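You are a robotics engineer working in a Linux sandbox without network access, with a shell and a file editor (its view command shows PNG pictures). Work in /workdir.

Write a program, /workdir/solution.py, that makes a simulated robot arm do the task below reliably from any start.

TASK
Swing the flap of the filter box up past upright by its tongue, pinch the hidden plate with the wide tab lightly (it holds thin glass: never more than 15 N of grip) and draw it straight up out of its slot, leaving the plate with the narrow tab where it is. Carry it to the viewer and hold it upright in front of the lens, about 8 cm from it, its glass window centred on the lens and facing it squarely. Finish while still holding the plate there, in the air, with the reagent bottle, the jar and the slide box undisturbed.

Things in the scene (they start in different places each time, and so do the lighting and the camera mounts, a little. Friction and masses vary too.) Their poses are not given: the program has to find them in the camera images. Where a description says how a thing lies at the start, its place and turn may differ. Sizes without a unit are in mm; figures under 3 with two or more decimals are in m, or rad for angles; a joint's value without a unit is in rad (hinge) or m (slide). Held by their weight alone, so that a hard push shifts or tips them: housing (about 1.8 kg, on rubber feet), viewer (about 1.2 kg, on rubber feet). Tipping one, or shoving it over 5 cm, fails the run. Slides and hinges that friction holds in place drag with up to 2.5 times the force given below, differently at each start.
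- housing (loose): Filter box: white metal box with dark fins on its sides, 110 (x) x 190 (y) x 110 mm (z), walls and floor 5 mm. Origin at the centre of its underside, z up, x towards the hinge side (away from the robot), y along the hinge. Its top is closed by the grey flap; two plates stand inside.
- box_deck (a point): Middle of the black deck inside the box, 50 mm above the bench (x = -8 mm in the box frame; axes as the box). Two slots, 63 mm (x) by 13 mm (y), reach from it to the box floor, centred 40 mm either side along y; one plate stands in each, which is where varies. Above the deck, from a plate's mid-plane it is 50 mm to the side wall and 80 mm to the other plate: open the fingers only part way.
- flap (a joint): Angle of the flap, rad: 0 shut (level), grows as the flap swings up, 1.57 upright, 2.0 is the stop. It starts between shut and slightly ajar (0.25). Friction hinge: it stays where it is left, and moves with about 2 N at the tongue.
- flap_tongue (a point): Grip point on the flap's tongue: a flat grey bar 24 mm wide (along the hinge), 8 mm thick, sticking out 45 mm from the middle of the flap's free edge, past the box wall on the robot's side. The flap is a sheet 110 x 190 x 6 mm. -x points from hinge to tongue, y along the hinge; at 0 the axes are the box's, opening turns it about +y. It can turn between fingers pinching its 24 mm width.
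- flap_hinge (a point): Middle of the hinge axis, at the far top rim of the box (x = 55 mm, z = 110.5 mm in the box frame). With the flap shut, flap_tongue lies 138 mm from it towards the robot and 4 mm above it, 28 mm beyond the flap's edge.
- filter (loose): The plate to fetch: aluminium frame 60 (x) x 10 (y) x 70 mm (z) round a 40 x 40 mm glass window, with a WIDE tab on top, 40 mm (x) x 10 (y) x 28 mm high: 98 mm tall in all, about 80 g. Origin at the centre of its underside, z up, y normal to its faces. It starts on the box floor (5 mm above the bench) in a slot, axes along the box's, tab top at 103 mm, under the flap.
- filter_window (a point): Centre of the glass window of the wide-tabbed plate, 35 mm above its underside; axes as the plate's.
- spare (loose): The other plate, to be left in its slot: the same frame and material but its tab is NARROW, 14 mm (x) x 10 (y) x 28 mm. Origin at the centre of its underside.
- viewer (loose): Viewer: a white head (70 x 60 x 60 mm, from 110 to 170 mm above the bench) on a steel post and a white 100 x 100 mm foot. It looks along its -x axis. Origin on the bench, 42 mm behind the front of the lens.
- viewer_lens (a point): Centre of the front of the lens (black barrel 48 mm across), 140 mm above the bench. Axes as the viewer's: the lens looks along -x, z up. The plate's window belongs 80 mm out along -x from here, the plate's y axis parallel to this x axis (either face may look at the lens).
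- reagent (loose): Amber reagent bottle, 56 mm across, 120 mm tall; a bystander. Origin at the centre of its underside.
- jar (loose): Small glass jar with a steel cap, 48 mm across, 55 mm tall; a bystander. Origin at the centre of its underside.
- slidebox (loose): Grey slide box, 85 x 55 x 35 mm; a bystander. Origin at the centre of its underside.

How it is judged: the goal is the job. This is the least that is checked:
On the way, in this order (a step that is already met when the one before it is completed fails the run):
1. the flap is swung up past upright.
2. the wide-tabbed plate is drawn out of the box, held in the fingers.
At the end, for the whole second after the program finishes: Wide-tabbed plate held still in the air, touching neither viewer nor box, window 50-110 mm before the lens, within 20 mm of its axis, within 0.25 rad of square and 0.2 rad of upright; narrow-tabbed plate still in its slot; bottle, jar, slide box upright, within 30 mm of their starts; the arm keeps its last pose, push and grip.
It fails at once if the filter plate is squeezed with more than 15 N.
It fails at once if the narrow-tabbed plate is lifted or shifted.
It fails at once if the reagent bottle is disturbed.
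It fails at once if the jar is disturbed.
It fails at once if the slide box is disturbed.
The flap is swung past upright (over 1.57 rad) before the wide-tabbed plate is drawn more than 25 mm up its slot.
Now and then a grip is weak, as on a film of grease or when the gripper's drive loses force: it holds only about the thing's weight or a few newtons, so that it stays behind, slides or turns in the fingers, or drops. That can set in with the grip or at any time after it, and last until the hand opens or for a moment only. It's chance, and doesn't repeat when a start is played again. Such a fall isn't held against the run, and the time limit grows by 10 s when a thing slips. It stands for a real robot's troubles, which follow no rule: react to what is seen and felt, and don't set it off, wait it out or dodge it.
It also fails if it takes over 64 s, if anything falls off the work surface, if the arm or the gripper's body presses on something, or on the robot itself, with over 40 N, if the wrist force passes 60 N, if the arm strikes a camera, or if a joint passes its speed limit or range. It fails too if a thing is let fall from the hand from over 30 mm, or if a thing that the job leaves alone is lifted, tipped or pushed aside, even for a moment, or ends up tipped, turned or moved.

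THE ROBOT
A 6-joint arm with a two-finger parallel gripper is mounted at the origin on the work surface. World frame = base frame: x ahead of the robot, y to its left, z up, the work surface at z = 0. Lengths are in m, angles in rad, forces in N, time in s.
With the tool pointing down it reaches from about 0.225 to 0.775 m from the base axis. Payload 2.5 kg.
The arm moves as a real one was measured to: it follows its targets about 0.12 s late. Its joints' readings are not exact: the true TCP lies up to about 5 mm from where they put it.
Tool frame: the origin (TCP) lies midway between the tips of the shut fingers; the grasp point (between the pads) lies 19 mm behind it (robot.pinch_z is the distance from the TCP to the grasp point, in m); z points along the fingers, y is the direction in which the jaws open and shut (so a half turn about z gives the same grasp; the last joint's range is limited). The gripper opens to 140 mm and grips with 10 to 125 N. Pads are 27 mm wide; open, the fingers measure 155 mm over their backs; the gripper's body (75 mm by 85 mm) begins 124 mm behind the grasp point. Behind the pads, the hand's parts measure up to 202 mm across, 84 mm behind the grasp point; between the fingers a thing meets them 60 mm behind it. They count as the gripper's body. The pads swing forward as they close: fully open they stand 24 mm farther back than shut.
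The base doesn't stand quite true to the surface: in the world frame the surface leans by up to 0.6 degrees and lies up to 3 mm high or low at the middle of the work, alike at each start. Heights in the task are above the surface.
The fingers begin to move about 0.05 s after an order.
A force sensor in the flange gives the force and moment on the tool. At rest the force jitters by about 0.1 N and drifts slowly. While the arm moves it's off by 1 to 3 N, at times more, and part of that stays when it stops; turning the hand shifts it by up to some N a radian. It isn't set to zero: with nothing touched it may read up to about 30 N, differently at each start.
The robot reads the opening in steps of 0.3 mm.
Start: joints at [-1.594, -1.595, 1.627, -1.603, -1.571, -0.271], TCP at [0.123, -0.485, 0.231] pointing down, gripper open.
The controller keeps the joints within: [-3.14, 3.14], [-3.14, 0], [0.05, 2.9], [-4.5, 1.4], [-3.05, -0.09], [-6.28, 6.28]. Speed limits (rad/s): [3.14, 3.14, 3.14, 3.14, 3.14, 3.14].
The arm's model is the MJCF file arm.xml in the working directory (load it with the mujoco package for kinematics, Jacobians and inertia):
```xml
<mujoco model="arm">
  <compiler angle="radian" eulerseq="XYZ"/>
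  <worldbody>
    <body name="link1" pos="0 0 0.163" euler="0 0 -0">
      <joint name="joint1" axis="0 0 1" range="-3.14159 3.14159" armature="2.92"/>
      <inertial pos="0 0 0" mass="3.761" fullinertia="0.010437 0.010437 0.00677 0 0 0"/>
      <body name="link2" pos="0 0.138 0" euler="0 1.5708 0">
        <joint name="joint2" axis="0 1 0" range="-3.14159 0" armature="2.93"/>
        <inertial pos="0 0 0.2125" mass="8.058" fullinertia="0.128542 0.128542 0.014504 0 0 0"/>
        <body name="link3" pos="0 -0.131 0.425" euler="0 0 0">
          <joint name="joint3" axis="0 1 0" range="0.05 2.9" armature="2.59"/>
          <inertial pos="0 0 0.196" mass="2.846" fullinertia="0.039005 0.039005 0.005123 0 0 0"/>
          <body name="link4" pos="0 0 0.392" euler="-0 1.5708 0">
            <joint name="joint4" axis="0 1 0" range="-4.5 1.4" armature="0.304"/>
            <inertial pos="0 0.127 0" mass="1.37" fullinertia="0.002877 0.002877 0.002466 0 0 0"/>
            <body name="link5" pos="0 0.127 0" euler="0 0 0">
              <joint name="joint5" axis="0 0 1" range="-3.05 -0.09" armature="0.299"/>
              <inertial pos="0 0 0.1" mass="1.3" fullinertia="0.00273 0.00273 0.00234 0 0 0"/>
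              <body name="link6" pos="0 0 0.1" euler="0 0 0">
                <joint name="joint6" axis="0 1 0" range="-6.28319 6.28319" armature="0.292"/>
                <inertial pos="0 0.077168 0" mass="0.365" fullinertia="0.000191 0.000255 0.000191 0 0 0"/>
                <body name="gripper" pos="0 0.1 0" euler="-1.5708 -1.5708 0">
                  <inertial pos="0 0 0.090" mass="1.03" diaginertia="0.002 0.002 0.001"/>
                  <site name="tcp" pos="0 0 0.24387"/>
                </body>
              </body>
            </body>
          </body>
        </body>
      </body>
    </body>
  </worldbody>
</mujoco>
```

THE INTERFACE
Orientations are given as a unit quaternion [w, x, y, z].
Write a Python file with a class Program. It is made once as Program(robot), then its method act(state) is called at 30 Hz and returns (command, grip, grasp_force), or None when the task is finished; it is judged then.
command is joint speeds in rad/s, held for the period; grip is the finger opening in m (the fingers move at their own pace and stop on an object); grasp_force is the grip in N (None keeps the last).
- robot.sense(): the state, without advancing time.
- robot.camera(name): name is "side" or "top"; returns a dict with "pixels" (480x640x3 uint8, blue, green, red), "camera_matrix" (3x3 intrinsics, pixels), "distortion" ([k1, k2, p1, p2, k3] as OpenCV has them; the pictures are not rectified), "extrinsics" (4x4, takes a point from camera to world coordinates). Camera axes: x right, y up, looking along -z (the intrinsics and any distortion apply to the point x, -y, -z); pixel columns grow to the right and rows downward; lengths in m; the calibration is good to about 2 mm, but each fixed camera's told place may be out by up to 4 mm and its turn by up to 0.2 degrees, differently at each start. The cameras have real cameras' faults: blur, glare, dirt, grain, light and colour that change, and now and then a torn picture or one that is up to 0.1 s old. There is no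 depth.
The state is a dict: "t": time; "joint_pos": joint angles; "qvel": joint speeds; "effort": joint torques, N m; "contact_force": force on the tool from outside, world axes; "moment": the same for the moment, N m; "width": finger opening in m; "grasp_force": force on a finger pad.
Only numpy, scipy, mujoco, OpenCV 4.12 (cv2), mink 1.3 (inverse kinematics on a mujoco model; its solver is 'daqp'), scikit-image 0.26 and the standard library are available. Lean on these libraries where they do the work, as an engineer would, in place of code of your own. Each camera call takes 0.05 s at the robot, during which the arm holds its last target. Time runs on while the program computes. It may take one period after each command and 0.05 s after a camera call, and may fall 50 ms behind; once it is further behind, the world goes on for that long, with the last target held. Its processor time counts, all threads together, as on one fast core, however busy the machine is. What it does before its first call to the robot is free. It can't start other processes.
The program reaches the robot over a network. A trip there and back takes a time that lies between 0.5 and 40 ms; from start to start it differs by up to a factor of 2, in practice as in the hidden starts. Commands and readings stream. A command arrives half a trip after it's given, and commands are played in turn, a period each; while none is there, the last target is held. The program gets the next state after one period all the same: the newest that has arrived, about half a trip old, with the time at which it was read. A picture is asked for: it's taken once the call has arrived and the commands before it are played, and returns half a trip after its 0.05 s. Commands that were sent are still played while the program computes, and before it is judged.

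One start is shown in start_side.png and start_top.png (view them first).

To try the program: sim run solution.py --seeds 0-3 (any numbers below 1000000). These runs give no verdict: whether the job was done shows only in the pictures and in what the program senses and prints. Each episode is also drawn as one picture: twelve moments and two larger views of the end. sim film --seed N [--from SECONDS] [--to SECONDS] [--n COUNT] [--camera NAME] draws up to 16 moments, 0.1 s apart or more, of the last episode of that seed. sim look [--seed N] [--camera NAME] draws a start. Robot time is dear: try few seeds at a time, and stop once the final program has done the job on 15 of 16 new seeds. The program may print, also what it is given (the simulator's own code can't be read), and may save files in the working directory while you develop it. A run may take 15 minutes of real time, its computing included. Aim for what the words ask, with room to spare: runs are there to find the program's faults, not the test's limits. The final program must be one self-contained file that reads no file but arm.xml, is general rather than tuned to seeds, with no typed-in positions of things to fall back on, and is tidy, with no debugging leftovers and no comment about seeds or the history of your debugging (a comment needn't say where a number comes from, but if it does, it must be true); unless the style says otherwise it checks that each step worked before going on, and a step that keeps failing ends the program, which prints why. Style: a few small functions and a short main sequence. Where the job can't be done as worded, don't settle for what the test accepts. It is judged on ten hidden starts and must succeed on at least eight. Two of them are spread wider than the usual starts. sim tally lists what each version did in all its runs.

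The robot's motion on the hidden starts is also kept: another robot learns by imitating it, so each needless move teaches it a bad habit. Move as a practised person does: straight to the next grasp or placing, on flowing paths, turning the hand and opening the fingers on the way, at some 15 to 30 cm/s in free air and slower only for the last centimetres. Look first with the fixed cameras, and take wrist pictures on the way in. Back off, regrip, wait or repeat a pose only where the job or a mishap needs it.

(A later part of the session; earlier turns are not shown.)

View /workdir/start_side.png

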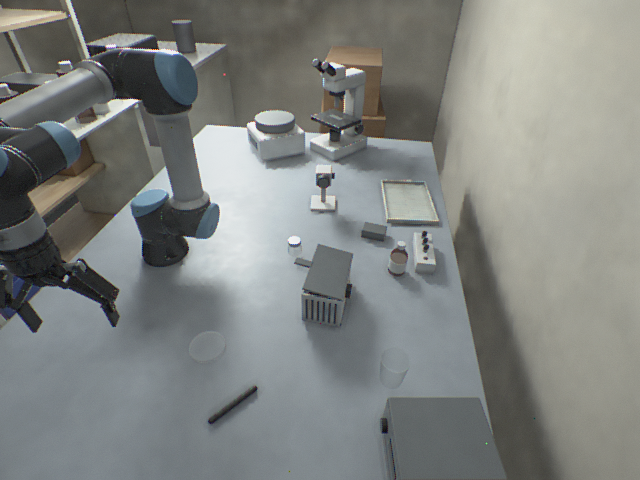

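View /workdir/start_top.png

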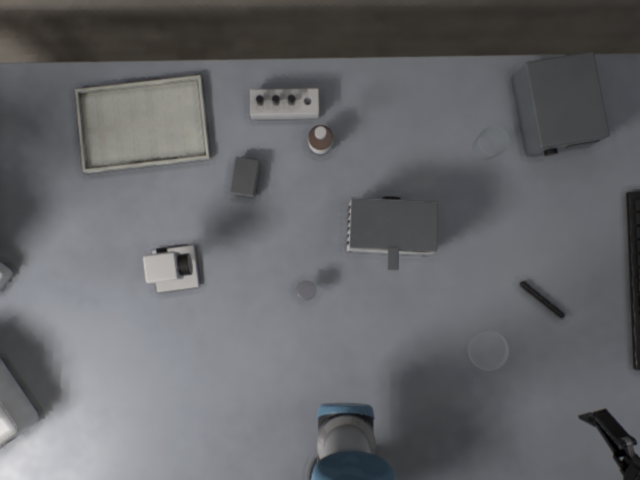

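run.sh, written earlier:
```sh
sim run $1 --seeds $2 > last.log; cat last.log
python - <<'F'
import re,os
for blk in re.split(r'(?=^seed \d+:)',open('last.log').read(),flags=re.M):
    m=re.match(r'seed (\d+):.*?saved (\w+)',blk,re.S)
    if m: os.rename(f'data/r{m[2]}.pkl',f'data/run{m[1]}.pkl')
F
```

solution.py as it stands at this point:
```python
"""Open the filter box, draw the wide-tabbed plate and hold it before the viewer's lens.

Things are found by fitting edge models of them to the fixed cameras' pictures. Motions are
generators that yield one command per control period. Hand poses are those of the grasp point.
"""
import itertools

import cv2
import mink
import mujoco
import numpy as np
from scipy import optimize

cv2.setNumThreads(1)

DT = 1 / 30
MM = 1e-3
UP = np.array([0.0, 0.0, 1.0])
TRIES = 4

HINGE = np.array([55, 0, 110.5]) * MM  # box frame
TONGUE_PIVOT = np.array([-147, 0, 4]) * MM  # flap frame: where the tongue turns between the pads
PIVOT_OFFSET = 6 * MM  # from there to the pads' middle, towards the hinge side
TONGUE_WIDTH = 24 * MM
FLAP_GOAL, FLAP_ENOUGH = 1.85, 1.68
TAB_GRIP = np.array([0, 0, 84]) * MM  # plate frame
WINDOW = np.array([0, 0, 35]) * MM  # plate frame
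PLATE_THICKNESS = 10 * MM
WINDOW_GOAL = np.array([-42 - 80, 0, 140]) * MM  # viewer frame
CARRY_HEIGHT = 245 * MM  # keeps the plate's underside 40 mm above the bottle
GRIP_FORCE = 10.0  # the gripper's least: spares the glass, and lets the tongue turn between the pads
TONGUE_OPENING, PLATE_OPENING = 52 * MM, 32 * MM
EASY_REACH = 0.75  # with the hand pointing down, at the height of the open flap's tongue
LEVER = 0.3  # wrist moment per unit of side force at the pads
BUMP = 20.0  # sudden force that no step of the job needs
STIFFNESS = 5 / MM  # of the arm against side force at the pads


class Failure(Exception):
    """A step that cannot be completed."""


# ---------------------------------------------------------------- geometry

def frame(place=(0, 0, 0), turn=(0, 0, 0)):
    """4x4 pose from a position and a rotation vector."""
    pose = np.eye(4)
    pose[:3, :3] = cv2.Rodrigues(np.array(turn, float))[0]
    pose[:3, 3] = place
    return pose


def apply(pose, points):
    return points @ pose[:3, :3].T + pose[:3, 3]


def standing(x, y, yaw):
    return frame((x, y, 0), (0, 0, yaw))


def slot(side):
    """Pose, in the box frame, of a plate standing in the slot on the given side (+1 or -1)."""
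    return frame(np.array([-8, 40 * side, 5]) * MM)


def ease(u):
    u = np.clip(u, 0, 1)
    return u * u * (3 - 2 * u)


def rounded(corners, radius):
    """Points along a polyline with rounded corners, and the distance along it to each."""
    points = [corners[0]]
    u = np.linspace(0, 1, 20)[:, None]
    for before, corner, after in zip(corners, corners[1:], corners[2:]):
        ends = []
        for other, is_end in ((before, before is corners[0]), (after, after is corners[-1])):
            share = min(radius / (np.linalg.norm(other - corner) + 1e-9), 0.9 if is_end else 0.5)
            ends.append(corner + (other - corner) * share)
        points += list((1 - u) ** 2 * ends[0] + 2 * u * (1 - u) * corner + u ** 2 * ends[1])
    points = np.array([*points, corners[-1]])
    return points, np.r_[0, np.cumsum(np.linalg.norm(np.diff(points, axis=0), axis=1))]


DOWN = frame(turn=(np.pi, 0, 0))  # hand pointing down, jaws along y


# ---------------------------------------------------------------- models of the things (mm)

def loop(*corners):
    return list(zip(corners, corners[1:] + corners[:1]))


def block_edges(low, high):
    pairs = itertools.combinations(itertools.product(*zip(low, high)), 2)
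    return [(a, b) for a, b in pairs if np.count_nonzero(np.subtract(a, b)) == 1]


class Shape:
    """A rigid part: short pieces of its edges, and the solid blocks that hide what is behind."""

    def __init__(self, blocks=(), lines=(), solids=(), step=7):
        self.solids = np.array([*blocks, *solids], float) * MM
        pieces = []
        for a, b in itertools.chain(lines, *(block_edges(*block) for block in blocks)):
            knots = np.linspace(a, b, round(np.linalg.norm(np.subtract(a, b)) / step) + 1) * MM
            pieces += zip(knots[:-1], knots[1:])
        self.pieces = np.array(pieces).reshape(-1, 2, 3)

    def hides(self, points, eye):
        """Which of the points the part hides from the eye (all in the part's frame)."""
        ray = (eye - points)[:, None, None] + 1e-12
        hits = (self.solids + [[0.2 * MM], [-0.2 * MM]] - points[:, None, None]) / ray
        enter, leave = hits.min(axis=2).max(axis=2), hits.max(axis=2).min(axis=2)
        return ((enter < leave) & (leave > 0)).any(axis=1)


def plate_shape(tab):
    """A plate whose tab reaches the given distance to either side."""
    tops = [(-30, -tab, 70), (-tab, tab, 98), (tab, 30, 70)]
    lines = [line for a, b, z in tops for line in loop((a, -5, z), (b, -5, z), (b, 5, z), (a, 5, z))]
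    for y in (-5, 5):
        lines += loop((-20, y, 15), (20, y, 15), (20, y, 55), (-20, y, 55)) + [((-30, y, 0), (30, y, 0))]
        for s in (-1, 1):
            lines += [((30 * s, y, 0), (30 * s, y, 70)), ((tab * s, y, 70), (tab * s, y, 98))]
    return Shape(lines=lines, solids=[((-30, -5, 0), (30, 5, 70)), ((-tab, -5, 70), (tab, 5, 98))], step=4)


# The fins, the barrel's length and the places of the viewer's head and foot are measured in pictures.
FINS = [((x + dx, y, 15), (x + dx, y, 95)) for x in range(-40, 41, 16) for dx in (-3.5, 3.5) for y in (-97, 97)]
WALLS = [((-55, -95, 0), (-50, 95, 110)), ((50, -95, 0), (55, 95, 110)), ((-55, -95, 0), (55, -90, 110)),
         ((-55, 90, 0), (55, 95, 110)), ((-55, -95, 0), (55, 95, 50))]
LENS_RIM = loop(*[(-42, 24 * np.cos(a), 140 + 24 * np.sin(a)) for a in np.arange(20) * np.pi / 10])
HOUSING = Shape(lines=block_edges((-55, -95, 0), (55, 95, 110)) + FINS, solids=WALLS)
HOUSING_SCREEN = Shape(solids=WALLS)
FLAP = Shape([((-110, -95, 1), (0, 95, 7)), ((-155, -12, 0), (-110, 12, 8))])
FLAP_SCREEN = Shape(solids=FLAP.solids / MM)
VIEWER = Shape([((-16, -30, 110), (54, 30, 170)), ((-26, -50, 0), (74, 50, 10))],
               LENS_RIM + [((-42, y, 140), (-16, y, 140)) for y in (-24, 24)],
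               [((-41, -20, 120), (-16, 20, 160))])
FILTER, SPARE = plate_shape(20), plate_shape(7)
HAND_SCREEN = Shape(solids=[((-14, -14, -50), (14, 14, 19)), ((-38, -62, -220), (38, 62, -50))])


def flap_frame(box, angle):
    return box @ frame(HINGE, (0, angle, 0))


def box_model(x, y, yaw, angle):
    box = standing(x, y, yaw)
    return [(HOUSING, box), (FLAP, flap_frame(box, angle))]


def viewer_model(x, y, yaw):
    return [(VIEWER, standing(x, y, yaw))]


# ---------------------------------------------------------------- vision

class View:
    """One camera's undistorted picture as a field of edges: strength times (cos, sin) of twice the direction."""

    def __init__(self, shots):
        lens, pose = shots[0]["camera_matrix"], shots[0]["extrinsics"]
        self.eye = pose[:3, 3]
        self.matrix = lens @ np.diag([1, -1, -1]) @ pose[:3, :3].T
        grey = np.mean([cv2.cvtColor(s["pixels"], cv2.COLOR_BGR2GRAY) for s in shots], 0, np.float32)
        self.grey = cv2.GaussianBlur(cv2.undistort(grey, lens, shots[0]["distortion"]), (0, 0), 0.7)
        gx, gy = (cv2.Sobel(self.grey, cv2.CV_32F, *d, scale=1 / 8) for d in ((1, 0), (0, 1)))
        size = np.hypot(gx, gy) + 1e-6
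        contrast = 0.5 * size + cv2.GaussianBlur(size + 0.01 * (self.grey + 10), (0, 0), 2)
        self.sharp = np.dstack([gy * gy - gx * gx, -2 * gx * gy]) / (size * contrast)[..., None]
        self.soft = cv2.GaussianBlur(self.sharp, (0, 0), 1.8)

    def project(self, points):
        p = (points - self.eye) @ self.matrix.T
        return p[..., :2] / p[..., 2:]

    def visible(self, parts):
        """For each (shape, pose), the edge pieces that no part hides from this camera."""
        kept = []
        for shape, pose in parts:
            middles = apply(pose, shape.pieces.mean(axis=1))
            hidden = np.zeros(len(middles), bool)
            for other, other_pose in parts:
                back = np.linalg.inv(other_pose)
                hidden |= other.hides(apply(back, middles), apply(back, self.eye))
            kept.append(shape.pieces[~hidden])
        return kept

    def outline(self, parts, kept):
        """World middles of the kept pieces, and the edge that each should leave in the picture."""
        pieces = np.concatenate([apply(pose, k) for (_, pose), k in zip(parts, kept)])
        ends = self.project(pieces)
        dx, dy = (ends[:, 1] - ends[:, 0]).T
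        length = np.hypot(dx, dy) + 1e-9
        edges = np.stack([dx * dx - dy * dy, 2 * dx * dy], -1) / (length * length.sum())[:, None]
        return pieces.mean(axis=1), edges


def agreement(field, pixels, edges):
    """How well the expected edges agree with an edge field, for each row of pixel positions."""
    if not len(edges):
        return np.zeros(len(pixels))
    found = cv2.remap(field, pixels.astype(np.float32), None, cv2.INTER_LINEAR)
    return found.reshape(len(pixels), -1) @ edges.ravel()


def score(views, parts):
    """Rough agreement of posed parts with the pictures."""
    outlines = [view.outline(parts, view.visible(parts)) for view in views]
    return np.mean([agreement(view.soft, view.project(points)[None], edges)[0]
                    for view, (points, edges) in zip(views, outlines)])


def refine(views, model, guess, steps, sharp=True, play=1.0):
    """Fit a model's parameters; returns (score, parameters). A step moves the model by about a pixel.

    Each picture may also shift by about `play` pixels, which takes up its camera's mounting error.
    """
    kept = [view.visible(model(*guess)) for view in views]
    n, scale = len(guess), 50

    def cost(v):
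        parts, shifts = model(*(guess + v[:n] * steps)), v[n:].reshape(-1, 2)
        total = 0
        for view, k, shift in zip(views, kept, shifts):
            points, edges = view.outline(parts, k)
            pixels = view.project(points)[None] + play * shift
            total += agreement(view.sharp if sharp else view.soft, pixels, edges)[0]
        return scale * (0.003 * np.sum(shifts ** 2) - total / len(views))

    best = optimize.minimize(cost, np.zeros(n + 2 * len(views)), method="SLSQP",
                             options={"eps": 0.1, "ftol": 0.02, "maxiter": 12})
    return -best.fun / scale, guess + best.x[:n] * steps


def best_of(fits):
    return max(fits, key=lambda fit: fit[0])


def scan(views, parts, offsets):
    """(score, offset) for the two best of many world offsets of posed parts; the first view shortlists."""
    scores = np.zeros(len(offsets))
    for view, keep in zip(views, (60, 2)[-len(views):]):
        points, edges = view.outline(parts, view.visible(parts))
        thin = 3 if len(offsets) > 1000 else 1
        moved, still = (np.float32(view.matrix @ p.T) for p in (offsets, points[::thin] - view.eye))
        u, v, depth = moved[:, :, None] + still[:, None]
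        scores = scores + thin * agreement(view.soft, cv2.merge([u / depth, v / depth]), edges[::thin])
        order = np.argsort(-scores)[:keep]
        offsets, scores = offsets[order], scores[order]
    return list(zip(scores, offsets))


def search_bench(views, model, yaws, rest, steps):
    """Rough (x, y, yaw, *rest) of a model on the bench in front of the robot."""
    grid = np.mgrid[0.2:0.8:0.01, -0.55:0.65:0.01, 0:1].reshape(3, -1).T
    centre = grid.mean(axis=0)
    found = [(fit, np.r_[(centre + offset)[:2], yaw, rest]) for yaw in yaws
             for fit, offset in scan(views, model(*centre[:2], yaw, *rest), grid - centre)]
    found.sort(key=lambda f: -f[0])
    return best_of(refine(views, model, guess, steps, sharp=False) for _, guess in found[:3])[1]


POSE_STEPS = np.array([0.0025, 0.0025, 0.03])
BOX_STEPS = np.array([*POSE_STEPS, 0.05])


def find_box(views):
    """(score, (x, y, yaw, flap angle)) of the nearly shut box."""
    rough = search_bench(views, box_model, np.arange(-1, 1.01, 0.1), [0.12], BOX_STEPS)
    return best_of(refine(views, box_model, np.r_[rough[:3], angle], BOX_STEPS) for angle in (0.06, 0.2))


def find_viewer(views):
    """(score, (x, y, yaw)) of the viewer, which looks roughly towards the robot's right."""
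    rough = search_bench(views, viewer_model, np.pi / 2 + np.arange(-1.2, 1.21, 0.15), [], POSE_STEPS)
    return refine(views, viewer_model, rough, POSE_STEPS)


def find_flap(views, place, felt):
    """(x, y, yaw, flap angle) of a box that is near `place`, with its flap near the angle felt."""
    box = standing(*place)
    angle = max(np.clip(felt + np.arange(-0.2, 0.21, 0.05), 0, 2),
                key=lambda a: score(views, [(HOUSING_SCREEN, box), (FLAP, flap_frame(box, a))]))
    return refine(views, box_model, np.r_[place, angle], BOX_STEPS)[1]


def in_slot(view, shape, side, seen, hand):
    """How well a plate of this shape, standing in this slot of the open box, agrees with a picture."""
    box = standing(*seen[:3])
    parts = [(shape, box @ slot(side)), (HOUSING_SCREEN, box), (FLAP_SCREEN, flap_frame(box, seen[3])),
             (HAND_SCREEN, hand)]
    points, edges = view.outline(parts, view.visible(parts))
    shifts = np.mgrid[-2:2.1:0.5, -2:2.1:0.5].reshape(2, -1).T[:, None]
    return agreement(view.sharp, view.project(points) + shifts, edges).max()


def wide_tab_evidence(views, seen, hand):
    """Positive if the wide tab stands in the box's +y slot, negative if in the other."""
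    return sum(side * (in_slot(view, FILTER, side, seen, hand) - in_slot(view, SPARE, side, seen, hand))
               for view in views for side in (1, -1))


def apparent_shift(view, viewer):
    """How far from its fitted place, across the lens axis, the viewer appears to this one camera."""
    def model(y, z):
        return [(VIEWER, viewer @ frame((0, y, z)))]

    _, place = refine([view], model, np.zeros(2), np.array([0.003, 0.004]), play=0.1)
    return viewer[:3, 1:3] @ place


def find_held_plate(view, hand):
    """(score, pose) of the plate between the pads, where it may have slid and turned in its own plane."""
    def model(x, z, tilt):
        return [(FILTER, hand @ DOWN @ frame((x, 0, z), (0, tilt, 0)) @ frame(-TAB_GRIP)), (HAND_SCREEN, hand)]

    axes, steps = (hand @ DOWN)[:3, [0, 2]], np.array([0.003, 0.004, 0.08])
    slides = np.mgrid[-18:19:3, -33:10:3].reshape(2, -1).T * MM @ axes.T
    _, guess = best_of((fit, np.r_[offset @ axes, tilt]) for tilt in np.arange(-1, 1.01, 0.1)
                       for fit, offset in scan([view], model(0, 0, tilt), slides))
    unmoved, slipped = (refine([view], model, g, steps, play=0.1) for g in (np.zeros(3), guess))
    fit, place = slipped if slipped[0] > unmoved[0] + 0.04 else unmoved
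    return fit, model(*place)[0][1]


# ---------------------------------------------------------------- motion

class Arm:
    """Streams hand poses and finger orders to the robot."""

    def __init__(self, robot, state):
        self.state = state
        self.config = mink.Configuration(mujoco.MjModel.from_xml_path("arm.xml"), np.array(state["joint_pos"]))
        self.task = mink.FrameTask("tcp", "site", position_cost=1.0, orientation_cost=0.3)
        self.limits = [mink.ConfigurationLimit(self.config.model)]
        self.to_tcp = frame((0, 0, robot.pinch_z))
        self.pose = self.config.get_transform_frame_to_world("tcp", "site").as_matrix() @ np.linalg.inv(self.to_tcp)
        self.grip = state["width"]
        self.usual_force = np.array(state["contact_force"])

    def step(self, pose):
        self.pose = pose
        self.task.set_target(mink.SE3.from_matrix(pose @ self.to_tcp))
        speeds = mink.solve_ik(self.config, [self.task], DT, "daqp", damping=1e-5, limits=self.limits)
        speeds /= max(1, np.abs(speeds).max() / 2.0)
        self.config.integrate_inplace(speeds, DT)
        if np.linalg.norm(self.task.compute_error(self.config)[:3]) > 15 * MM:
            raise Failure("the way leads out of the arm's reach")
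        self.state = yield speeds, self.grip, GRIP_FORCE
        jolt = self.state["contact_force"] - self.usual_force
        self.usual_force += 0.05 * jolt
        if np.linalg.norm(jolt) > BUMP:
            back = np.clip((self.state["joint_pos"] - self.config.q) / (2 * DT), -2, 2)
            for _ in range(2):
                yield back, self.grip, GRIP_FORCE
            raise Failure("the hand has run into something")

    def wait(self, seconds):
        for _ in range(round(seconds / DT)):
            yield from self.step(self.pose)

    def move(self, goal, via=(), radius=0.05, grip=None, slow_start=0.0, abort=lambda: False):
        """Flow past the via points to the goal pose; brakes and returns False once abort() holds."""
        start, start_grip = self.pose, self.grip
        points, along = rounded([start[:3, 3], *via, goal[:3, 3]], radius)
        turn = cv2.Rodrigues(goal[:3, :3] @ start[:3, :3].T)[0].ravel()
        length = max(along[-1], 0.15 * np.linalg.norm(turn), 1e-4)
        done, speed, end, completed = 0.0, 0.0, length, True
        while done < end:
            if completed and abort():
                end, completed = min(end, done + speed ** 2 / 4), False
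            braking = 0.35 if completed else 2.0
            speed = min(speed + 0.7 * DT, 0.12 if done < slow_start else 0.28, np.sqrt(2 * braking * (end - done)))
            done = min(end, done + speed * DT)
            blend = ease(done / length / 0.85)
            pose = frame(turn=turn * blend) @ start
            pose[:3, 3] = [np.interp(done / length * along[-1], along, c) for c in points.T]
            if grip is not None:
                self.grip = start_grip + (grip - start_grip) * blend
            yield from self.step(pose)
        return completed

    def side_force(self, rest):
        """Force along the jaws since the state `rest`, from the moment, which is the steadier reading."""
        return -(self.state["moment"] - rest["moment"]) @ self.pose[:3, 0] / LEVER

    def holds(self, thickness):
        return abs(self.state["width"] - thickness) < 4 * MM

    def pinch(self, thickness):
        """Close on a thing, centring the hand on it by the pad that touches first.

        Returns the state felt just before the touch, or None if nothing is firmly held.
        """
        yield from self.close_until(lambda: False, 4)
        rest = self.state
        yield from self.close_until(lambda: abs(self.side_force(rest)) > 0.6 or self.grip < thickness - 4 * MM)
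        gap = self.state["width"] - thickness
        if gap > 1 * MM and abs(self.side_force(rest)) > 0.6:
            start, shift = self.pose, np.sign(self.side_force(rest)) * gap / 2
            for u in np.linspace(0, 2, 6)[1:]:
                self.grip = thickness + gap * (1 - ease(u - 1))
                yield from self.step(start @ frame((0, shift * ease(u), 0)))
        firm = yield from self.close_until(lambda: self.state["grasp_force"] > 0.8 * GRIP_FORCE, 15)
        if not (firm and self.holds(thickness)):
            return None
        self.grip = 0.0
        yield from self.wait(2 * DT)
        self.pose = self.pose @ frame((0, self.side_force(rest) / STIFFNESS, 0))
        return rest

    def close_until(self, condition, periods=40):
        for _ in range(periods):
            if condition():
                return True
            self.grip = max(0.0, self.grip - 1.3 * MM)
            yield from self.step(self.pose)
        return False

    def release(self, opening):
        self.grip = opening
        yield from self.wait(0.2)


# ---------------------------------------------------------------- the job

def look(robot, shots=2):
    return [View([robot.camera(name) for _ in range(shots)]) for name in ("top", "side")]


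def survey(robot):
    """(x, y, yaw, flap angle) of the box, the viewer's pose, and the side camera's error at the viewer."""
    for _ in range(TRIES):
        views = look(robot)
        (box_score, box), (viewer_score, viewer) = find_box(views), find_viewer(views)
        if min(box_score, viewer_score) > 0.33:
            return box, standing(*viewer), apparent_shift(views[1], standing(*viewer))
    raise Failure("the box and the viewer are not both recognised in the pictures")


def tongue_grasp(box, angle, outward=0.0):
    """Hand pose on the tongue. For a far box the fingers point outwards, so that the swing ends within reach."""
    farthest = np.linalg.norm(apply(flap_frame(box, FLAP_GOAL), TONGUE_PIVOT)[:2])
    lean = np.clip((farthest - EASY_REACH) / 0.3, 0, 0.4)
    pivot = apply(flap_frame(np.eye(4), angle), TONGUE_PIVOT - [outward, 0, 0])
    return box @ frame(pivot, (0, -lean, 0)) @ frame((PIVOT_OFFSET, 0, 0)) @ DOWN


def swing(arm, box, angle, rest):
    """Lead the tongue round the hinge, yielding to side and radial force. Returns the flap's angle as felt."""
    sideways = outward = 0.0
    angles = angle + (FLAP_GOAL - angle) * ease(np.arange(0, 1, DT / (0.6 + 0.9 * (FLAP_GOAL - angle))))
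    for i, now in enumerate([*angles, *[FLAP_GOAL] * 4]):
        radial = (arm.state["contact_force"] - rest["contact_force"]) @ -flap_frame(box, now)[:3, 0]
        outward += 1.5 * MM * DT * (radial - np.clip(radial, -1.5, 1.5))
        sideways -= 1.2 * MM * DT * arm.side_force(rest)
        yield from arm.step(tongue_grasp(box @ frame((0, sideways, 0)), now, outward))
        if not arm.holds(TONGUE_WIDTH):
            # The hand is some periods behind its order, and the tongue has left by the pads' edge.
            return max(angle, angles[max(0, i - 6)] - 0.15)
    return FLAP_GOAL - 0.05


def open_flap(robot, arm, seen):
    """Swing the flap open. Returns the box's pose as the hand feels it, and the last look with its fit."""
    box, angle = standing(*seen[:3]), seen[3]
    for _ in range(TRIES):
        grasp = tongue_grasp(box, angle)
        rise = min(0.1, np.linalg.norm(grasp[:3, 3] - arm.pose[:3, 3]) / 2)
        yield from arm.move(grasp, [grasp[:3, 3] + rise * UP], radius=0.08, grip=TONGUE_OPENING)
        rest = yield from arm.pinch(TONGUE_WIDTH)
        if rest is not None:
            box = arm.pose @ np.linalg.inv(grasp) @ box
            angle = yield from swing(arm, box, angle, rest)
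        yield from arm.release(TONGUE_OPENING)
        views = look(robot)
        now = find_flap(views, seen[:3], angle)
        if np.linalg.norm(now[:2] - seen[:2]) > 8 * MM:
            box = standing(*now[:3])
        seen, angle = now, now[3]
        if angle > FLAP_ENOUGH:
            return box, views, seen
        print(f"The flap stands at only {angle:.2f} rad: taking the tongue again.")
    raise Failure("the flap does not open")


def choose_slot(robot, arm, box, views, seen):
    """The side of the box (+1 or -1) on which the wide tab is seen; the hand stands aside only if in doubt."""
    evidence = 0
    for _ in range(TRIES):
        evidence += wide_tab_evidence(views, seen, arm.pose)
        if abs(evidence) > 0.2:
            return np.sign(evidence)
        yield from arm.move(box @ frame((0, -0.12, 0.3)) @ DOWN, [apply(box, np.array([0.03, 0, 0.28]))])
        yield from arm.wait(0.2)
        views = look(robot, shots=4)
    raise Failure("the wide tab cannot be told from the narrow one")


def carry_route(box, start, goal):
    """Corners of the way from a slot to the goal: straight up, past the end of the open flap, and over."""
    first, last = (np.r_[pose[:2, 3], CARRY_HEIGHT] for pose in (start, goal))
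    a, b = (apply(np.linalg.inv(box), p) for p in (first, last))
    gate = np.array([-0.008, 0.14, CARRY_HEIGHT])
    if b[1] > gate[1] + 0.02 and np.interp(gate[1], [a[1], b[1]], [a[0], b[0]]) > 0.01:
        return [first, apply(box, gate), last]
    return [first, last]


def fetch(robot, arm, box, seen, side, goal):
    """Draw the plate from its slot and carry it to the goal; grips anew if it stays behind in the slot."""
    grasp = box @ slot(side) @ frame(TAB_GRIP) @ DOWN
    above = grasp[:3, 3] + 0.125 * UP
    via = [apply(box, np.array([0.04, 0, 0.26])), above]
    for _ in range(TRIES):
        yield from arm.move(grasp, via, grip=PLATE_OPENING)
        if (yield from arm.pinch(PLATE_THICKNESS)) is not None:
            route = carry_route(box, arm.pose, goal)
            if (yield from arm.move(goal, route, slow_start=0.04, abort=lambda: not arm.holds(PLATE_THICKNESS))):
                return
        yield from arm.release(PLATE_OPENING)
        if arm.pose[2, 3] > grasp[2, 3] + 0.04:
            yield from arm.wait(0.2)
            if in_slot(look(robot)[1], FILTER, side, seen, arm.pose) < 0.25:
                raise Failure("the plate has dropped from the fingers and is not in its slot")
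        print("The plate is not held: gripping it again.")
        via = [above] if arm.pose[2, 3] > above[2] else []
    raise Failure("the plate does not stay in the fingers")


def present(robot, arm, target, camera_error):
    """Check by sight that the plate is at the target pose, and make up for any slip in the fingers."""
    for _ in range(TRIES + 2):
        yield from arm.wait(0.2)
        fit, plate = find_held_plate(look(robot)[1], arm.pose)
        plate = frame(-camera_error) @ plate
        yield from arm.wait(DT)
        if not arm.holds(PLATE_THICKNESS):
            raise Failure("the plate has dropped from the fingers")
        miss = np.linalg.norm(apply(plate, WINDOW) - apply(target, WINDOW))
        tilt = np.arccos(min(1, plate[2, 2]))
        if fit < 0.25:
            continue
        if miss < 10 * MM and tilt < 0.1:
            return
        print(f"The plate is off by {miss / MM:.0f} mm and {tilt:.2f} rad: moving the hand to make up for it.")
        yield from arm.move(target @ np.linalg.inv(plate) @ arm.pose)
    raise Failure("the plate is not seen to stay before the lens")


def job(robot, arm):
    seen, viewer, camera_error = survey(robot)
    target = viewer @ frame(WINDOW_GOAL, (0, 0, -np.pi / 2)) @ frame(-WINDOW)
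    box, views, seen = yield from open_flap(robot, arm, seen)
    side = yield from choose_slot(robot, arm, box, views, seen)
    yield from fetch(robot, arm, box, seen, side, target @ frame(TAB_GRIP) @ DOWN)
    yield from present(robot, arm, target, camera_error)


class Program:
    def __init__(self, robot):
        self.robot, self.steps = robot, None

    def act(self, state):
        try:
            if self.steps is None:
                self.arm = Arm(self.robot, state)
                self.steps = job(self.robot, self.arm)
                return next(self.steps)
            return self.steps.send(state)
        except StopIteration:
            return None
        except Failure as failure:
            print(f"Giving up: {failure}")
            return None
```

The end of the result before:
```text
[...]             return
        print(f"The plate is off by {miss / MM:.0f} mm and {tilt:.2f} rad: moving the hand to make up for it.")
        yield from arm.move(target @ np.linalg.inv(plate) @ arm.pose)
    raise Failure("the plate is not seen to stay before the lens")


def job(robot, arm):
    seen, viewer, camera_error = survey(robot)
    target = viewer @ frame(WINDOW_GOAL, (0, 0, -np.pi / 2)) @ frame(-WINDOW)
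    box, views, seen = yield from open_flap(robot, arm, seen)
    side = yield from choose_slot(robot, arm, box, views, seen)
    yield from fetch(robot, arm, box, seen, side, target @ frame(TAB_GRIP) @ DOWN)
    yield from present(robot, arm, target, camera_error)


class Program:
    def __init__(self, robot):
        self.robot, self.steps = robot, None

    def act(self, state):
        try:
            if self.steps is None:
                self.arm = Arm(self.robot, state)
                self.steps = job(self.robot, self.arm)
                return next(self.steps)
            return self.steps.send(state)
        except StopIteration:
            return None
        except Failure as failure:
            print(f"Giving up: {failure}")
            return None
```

```bash
cd /workdir; python - <<'E'
s=open('solution.py').read()
def rep(a,b):
    global s
    assert a in s,a
    s=s.replace(a,b)
rep('blend = ease(done / length / 0.85)','blend = ease((done - slow_start) / (length - slow_start) / 0.85)')
rep('''"""Flow past the via points to the goal pose; brakes and returns False once abort() holds."""''','''"""Flow past the via points to the goal pose; brakes and returns False once abort() holds.

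        The hand turns and the fingers move on the way, but not over the first `slow_start` metres.
        """''')
rep('slow_start=0.04','slow_start=0.05')
rep('''def look(robot, shots=2):
    return [View([robot.camera(name) for _ in range(shots)]) for name in ("top", "side")]
''','''def picture(robot, camera, shots=2):
    return View([robot.camera(camera) for _ in range(shots)])


def look(robot, shots=2):
    return [picture(robot, camera, shots) for camera in ("top", "side")]
''')
s=s.replace('look(robot)[1]','picture(robot, "side")')
rep('''tilt < 0.1:
            return''','''tilt < 0.1:
            print(f"Holding the plate before the lens: {miss / MM:.0f} mm off its axis, {tilt:.2f} rad off upright.")
            return''')
rep('''self.grey = cv2.GaussianBlur''','grey = cv2.GaussianBlur'); s=s.replace('self.grey','grey')
rep('''        self.robot, self.steps = robot, None
''','''        self.robot, self.steps = robot, None
''')
rep('''                self.arm = Arm(self.robot, state)
                self.steps = job(self.robot, self.arm)''','''                self.steps = job(self.robot, Arm(self.robot, state))''')
rep('''        yield from self.close_until(lambda: False, 4)
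''','''        yield from self.close_until(lambda: False, 4)  # the arm settles meanwhile
''')
rep('''        gap = self.state["width"] - thickness
''','''        gap = self.state["width"] - thickness
''')
rep('''def flap_frame(box''','''def flap_frame(box''')
rep('''class Shape:
    """A rigid part: short pieces of its edges, and the solid blocks that hide what is behind."""''','''class Shape:
    """A rigid part: short pieces of its edges, and the solid blocks that hide what is behind.

    A screen is a shape without edges: it only hides other parts.
    """''')
open('solution.py','w').write(s)
E
sim run solution.py --seeds 100-107 | tee f1.log | grep -v -e printed -e drawn
```

```text
seed 100: ran (14.03 s, 0.72 s of it while the program computed)
  peaks (forces smoothed over 0.04 s; joint_speed as a share of its limit): {'wrist_N': 5.01, 'joint_speed': 0.33}
    Holding the plate before the lens: 3 mm off its axis, 0.03 rad off upright.
seed 101: ran (14.54 s, 0.81 s of it while the program computed)
  peaks (forces smoothed over 0.04 s; joint_speed as a share of its limit): {'wrist_N': 9.89, 'joint_speed': 0.32}
    Holding the plate before the lens: 3 mm off its axis, 0.03 rad off upright.
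seed 102: ran (13.88 s, 0.48 s of it while the program computed)
  peaks (forces smoothed over 0.04 s; joint_speed as a share of its limit): {'wrist_N': 5.43, 'joint_speed': 0.26}
    Holding the plate before the lens: 3 mm off its axis, 0.03 rad off upright.
seed 103: ran (12.81 s, 0.42 s of it while the program computed)
  peaks (forces smoothed over 0.04 s; joint_speed as a share of its limit): {'wrist_N': 4.17, 'joint_speed': 0.48}
    Holding the plate before the lens: 3 mm off its axis, 0.02 rad off upright.
seed 104: ran (14.0 s, 0.64 s of it while the program computed)
  peaks (forces smoothed over 0.04 s; joint_speed as a share of its limit): {'wrist_N': 5.59, 'joint_speed': 0.36}
    Holding the plate before the lens: 2 mm off its axis, 0.02 rad off upright.
seed 105: ran (14.05 s, 0.83 s of it while the program computed)
  peaks (forces smoothed over 0.04 s; joint_speed as a share of its limit): {'wrist_N': 5.42, 'joint_speed': 0.33}
    Holding the plate before the lens: 3 mm off its axis, 0.02 rad off upright.
seed 106: ran (13.76 s, 0.82 s of it while the program computed)
  peaks (forces smoothed over 0.04 s; joint_speed as a share of its limit): {'wrist_N': 6.42, 'joint_speed': 0.31}
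    Holding the plate before the lens: 3 mm off its axis, 0.01 rad off upright.
seed 107: ran (14.41 s, 0.86 s of it while the program computed)
  peaks (forces smoothed over 0.04 s; joint_speed as a share of its limit): {'wrist_N': 6.59, 'joint_speed': 0.28}
    Holding the plate before the lens: 5 mm off its axis, 0.03 rad off upright.
8 run
```

```bash
cd /workdir; sim run solution.py --seeds 108-115 | tee f2.log | grep -v -e printed -e drawn; python - <<'E'
import re,cv2,numpy as np
for k in (1,2):
    o=[]
    for s,p in re.findall(r'seed (\d+) drawn, picture: (\S+)',open(f'f{k}.log').read()):
        im=cv2.imread(p)[675:]; im=np.hstack([im[40:380,40:540],im[90:430,740:1080]]).copy(); cv2.putText(im,s,(5,25),0,.8,(0,0,255),2); o.append(im)
    cv2.imwrite(f'pics/end{k}.png',np.vstack([np.hstack(o[i:i+2]) for i in range(0,len(o),2)]))
E
```

View /workdir/pics/end1.png

View /workdir/pics/end2.png

```text
seed 108: ran (13.97 s, 0.74 s of it while the program computed)
  peaks (forces smoothed over 0.04 s; joint_speed as a share of its limit): {'wrist_N': 6.12, 'joint_speed': 0.25}
    Holding the plate before the lens: 5 mm off its axis, 0.00 rad off upright.
seed 109: ran (14.34 s, 0.78 s of it while the program computed)
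  peaks (forces smoothed over 0.04 s; joint_speed as a share of its limit): {'wrist_N': 5.66, 'joint_speed': 0.36}
    Holding the plate before the lens: 5 mm off its axis, 0.02 rad off upright.
seed 110: ran (13.56 s, 0.72 s of it while the program computed)
  peaks (forces smoothed over 0.04 s; joint_speed as a share of its limit): {'wrist_N': 6.14, 'joint_speed': 0.36}
    Holding the plate before the lens: 3 mm off its axis, 0.01 rad off upright.
seed 111: ran (16.15 s, 0.69 s of it while the program computed)
  peaks (forces smoothed over 0.04 s; joint_speed as a share of its limit): {'wrist_N': 5.31, 'joint_speed': 0.38}
    The plate is not held: gripping it again.
    Holding the plate before the lens: 4 mm off its axis, 0.01 rad off upright.
seed 112: ran (13.52 s, 0.53 s of it while the program computed)
  peaks (forces smoothed over 0.04 s; joint_speed as a share of its limit): {'wrist_N': 6.4, 'joint_speed': 0.32}
    Holding the plate before the lens: 3 mm off its axis, 0.04 rad off upright.
seed 113: ran (14.5 s, 0.7 s of it while the program computed)
  peaks (forces smoothed over 0.04 s; joint_speed as a share of its limit): {'wrist_N': 5.84, 'joint_speed': 0.33}
    Holding the plate before the lens: 4 mm off its axis, 0.04 rad off upright.
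seed 114: ran (15.74 s, 0.62 s of it while the program computed)
  peaks (forces smoothed over 0.04 s; joint_speed as a share of its limit): {'wrist_N': 5.35, 'joint_speed': 0.31}
    Holding the plate before the lens: 3 mm off its axis, 0.08 rad off upright.
seed 115: ran (14.37 s, 0.62 s of it while the program computed)
  peaks (forces smoothed over 0.04 s; joint_speed as a share of its limit): {'wrist_N': 5.4, 'joint_speed': 0.28}
    Holding the plate before the lens: 1 mm off its axis, 0.02 rad off upright.
8 run
```

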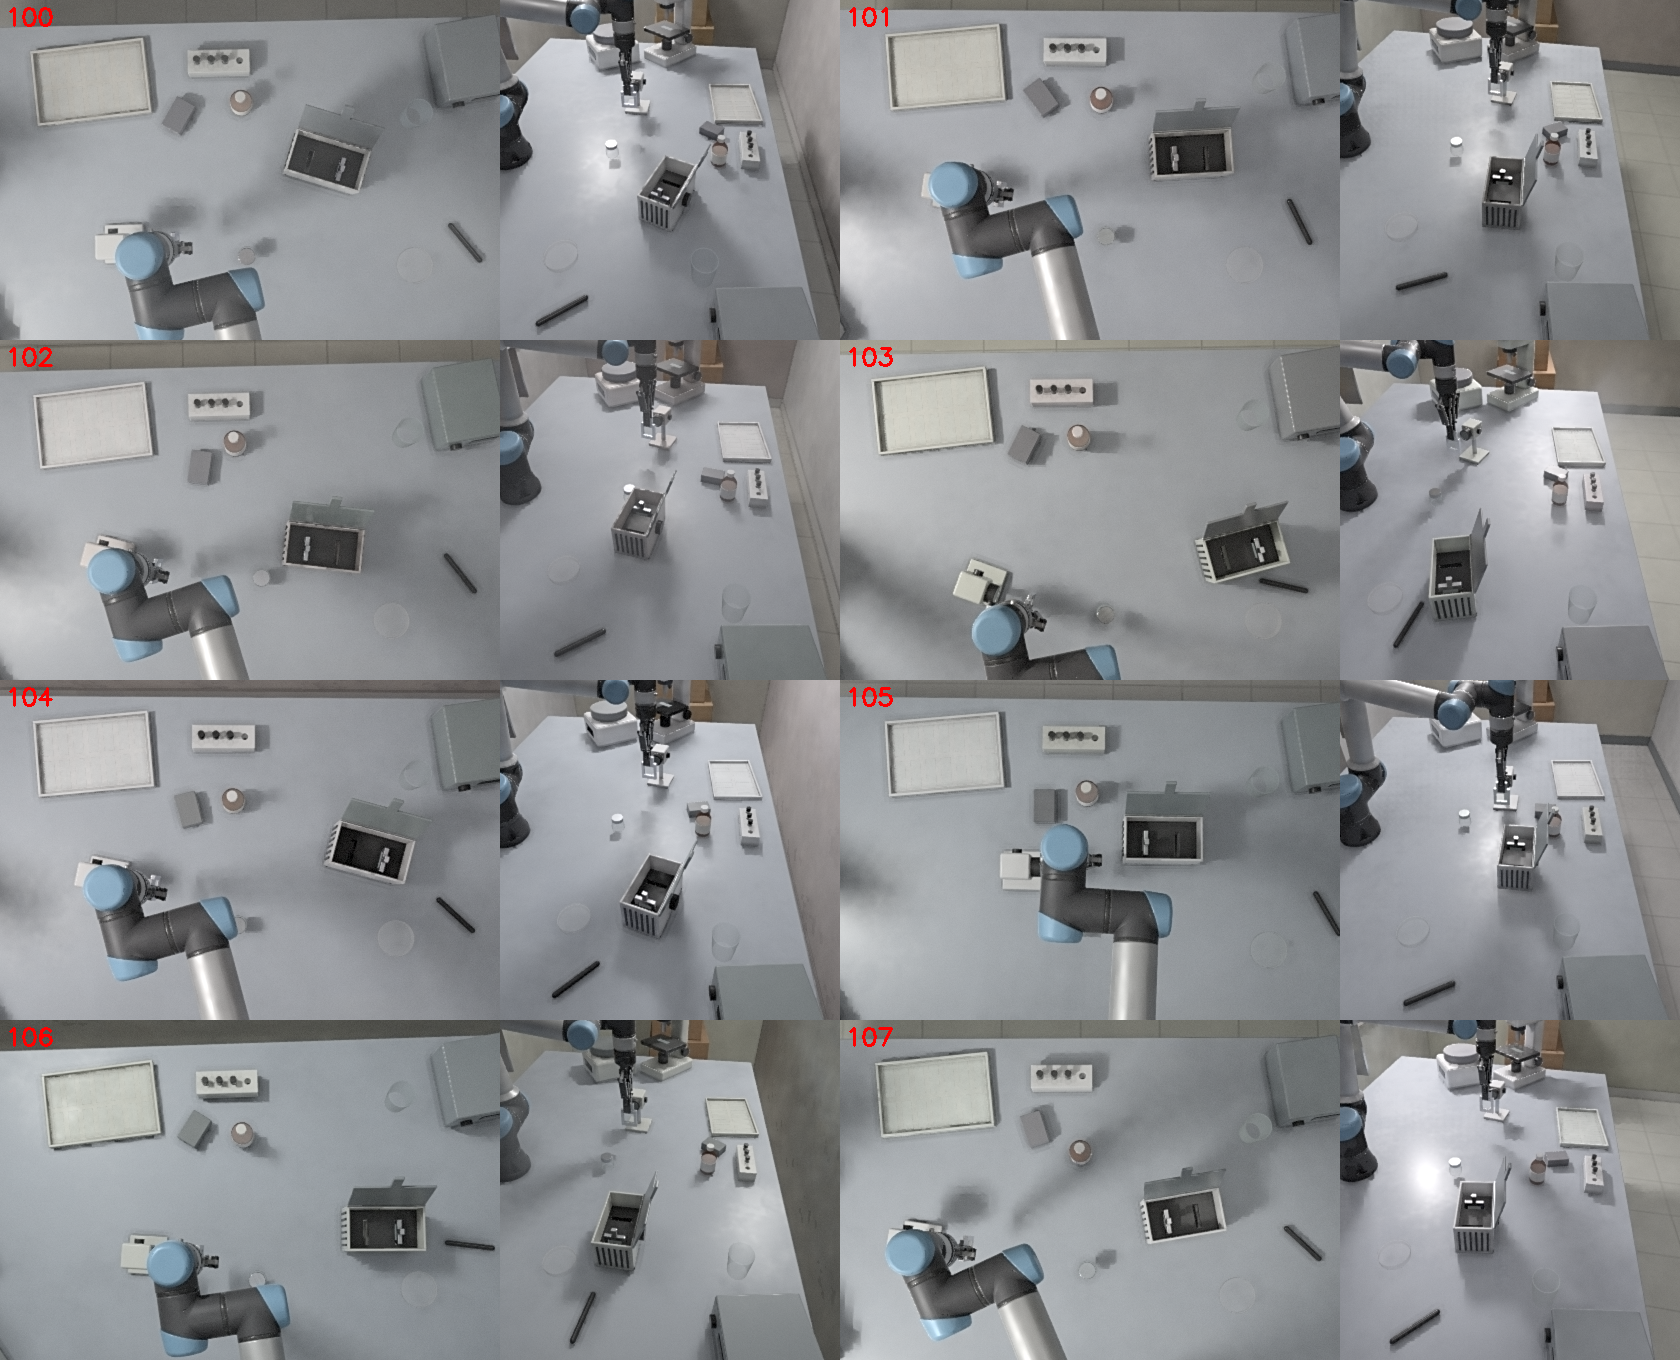

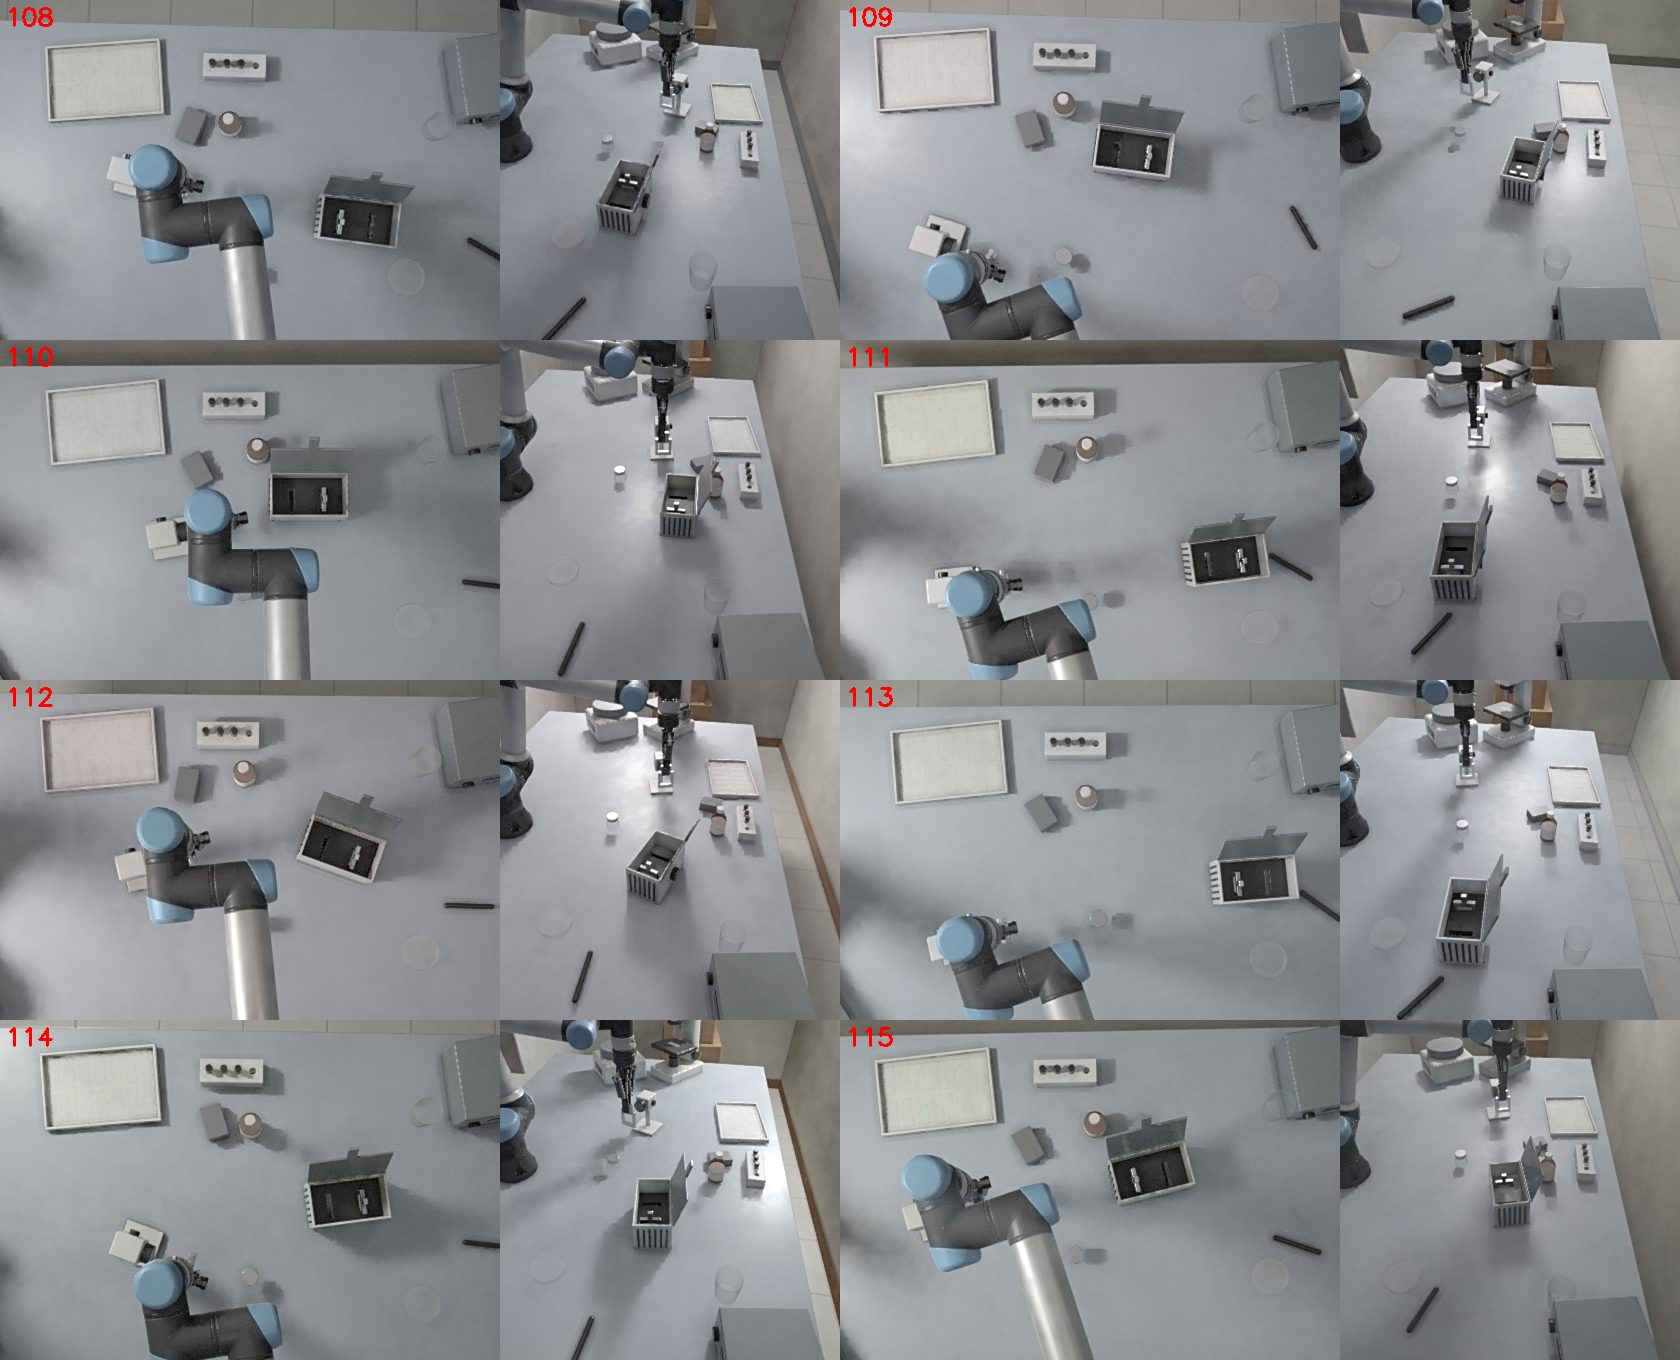

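```bash
cd /workdir; a=$(sim film --seed 111 --from 8 --to 13 --n 12 --camera side | grep -o '/work.*'); cp $a pics/a.png; a=$(sim film --seed 114 --from 4 --to 15.7 --n 16 --camera side| grep -o '/work.*'); cp $a pics/b.png; sim tally; grep -n -i -e dbg -e seed solution.py; rm -rf data exp.py inj.py wrap.py mot.py vis.py t?.py pl.py zoom.py capture.py run.sh res.pkl cap.log last.log __pycache__; ls
```

View /workdir/pics/a.png

View /workdir/pics/b.png

```text
version 1, capture.py: 1 runs, on seeds 0; peak wrist force 0 N, highest fall 0 mm, largest shift of a thing to be left alone 0 mm
version 2, capture.py: 15 runs, on seeds 1-15; peak wrist force 0 N, highest fall 0 mm, largest shift of a thing to be left alone 0 mm
version 3, exp.py: 2 runs, on seeds 1-2; peak wrist force 9 N, highest fall 0 mm, largest shift of a thing to be left alone 3 mm
version 4, exp.py: 3 runs, on seeds 1-3; peak wrist force 60 N, highest fall 0 mm, largest shift of a thing to be left alone 1 mm
version 5, exp.py: 6 runs, on seeds 2,4-6,8,10; peak wrist force 7 N, highest fall 0 mm, largest shift of a thing to be left alone 1 mm
version 6, exp.py: 10 runs, on seeds 20-29; peak wrist force 7 N, highest fall 0 mm, largest shift of a thing to be left alone 1 mm
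version 7, exp.py: 1 runs, on seeds 30; peak wrist force 6 N, highest fall 0 mm, largest shift of a thing to be left alone 1 mm
version 8, exp.py: 1 runs, on seeds 31; peak wrist force 5 N, highest fall 0 mm, largest shift of a thing to be left alone 0 mm
version 9, exp.py: 1 runs, on seeds 32; peak wrist force 6 N, highest fall 0 mm, largest shift of a thing to be left alone 1 mm
version 10, solution.py as it stands: 16 runs, on seeds 100-115; peak wrist force 10 N, highest fall 0 mm, largest shift of a thing to be left alone 1 mm
arm.xml
f1.log
f2.log
pics
solution.py
start_side.png
start_top.png
```

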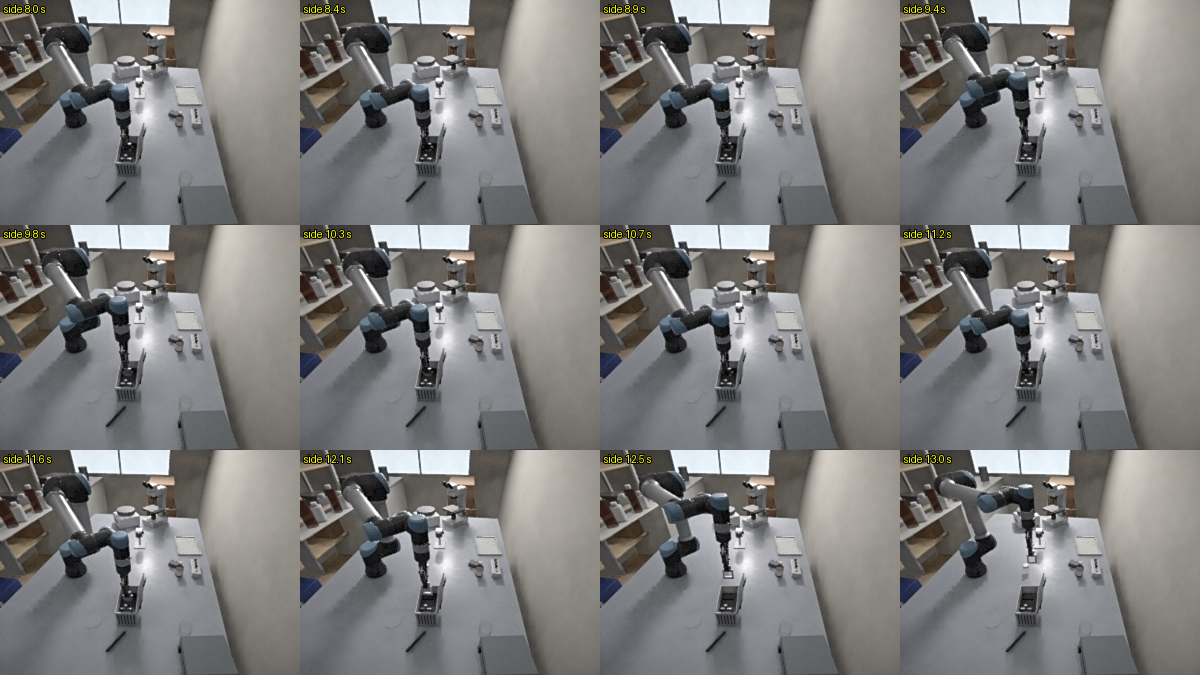

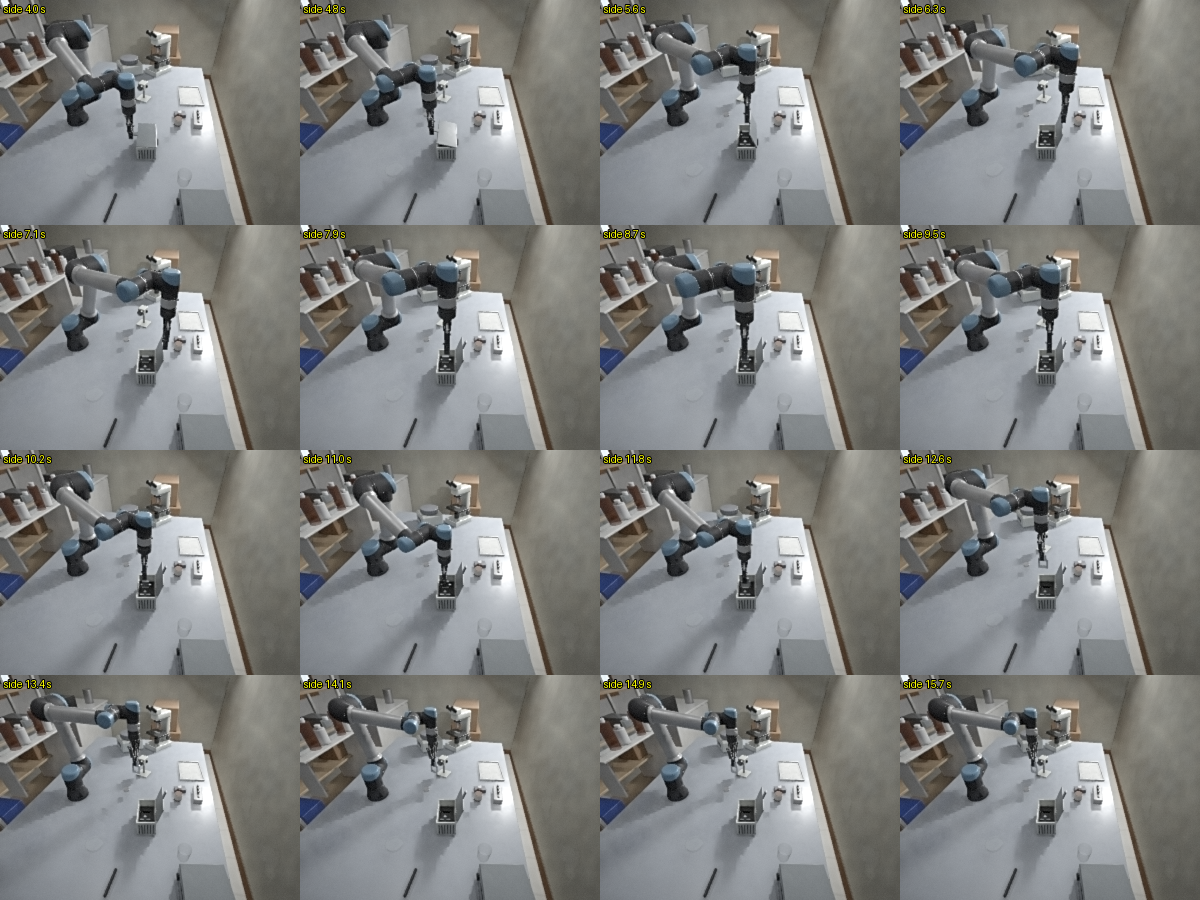

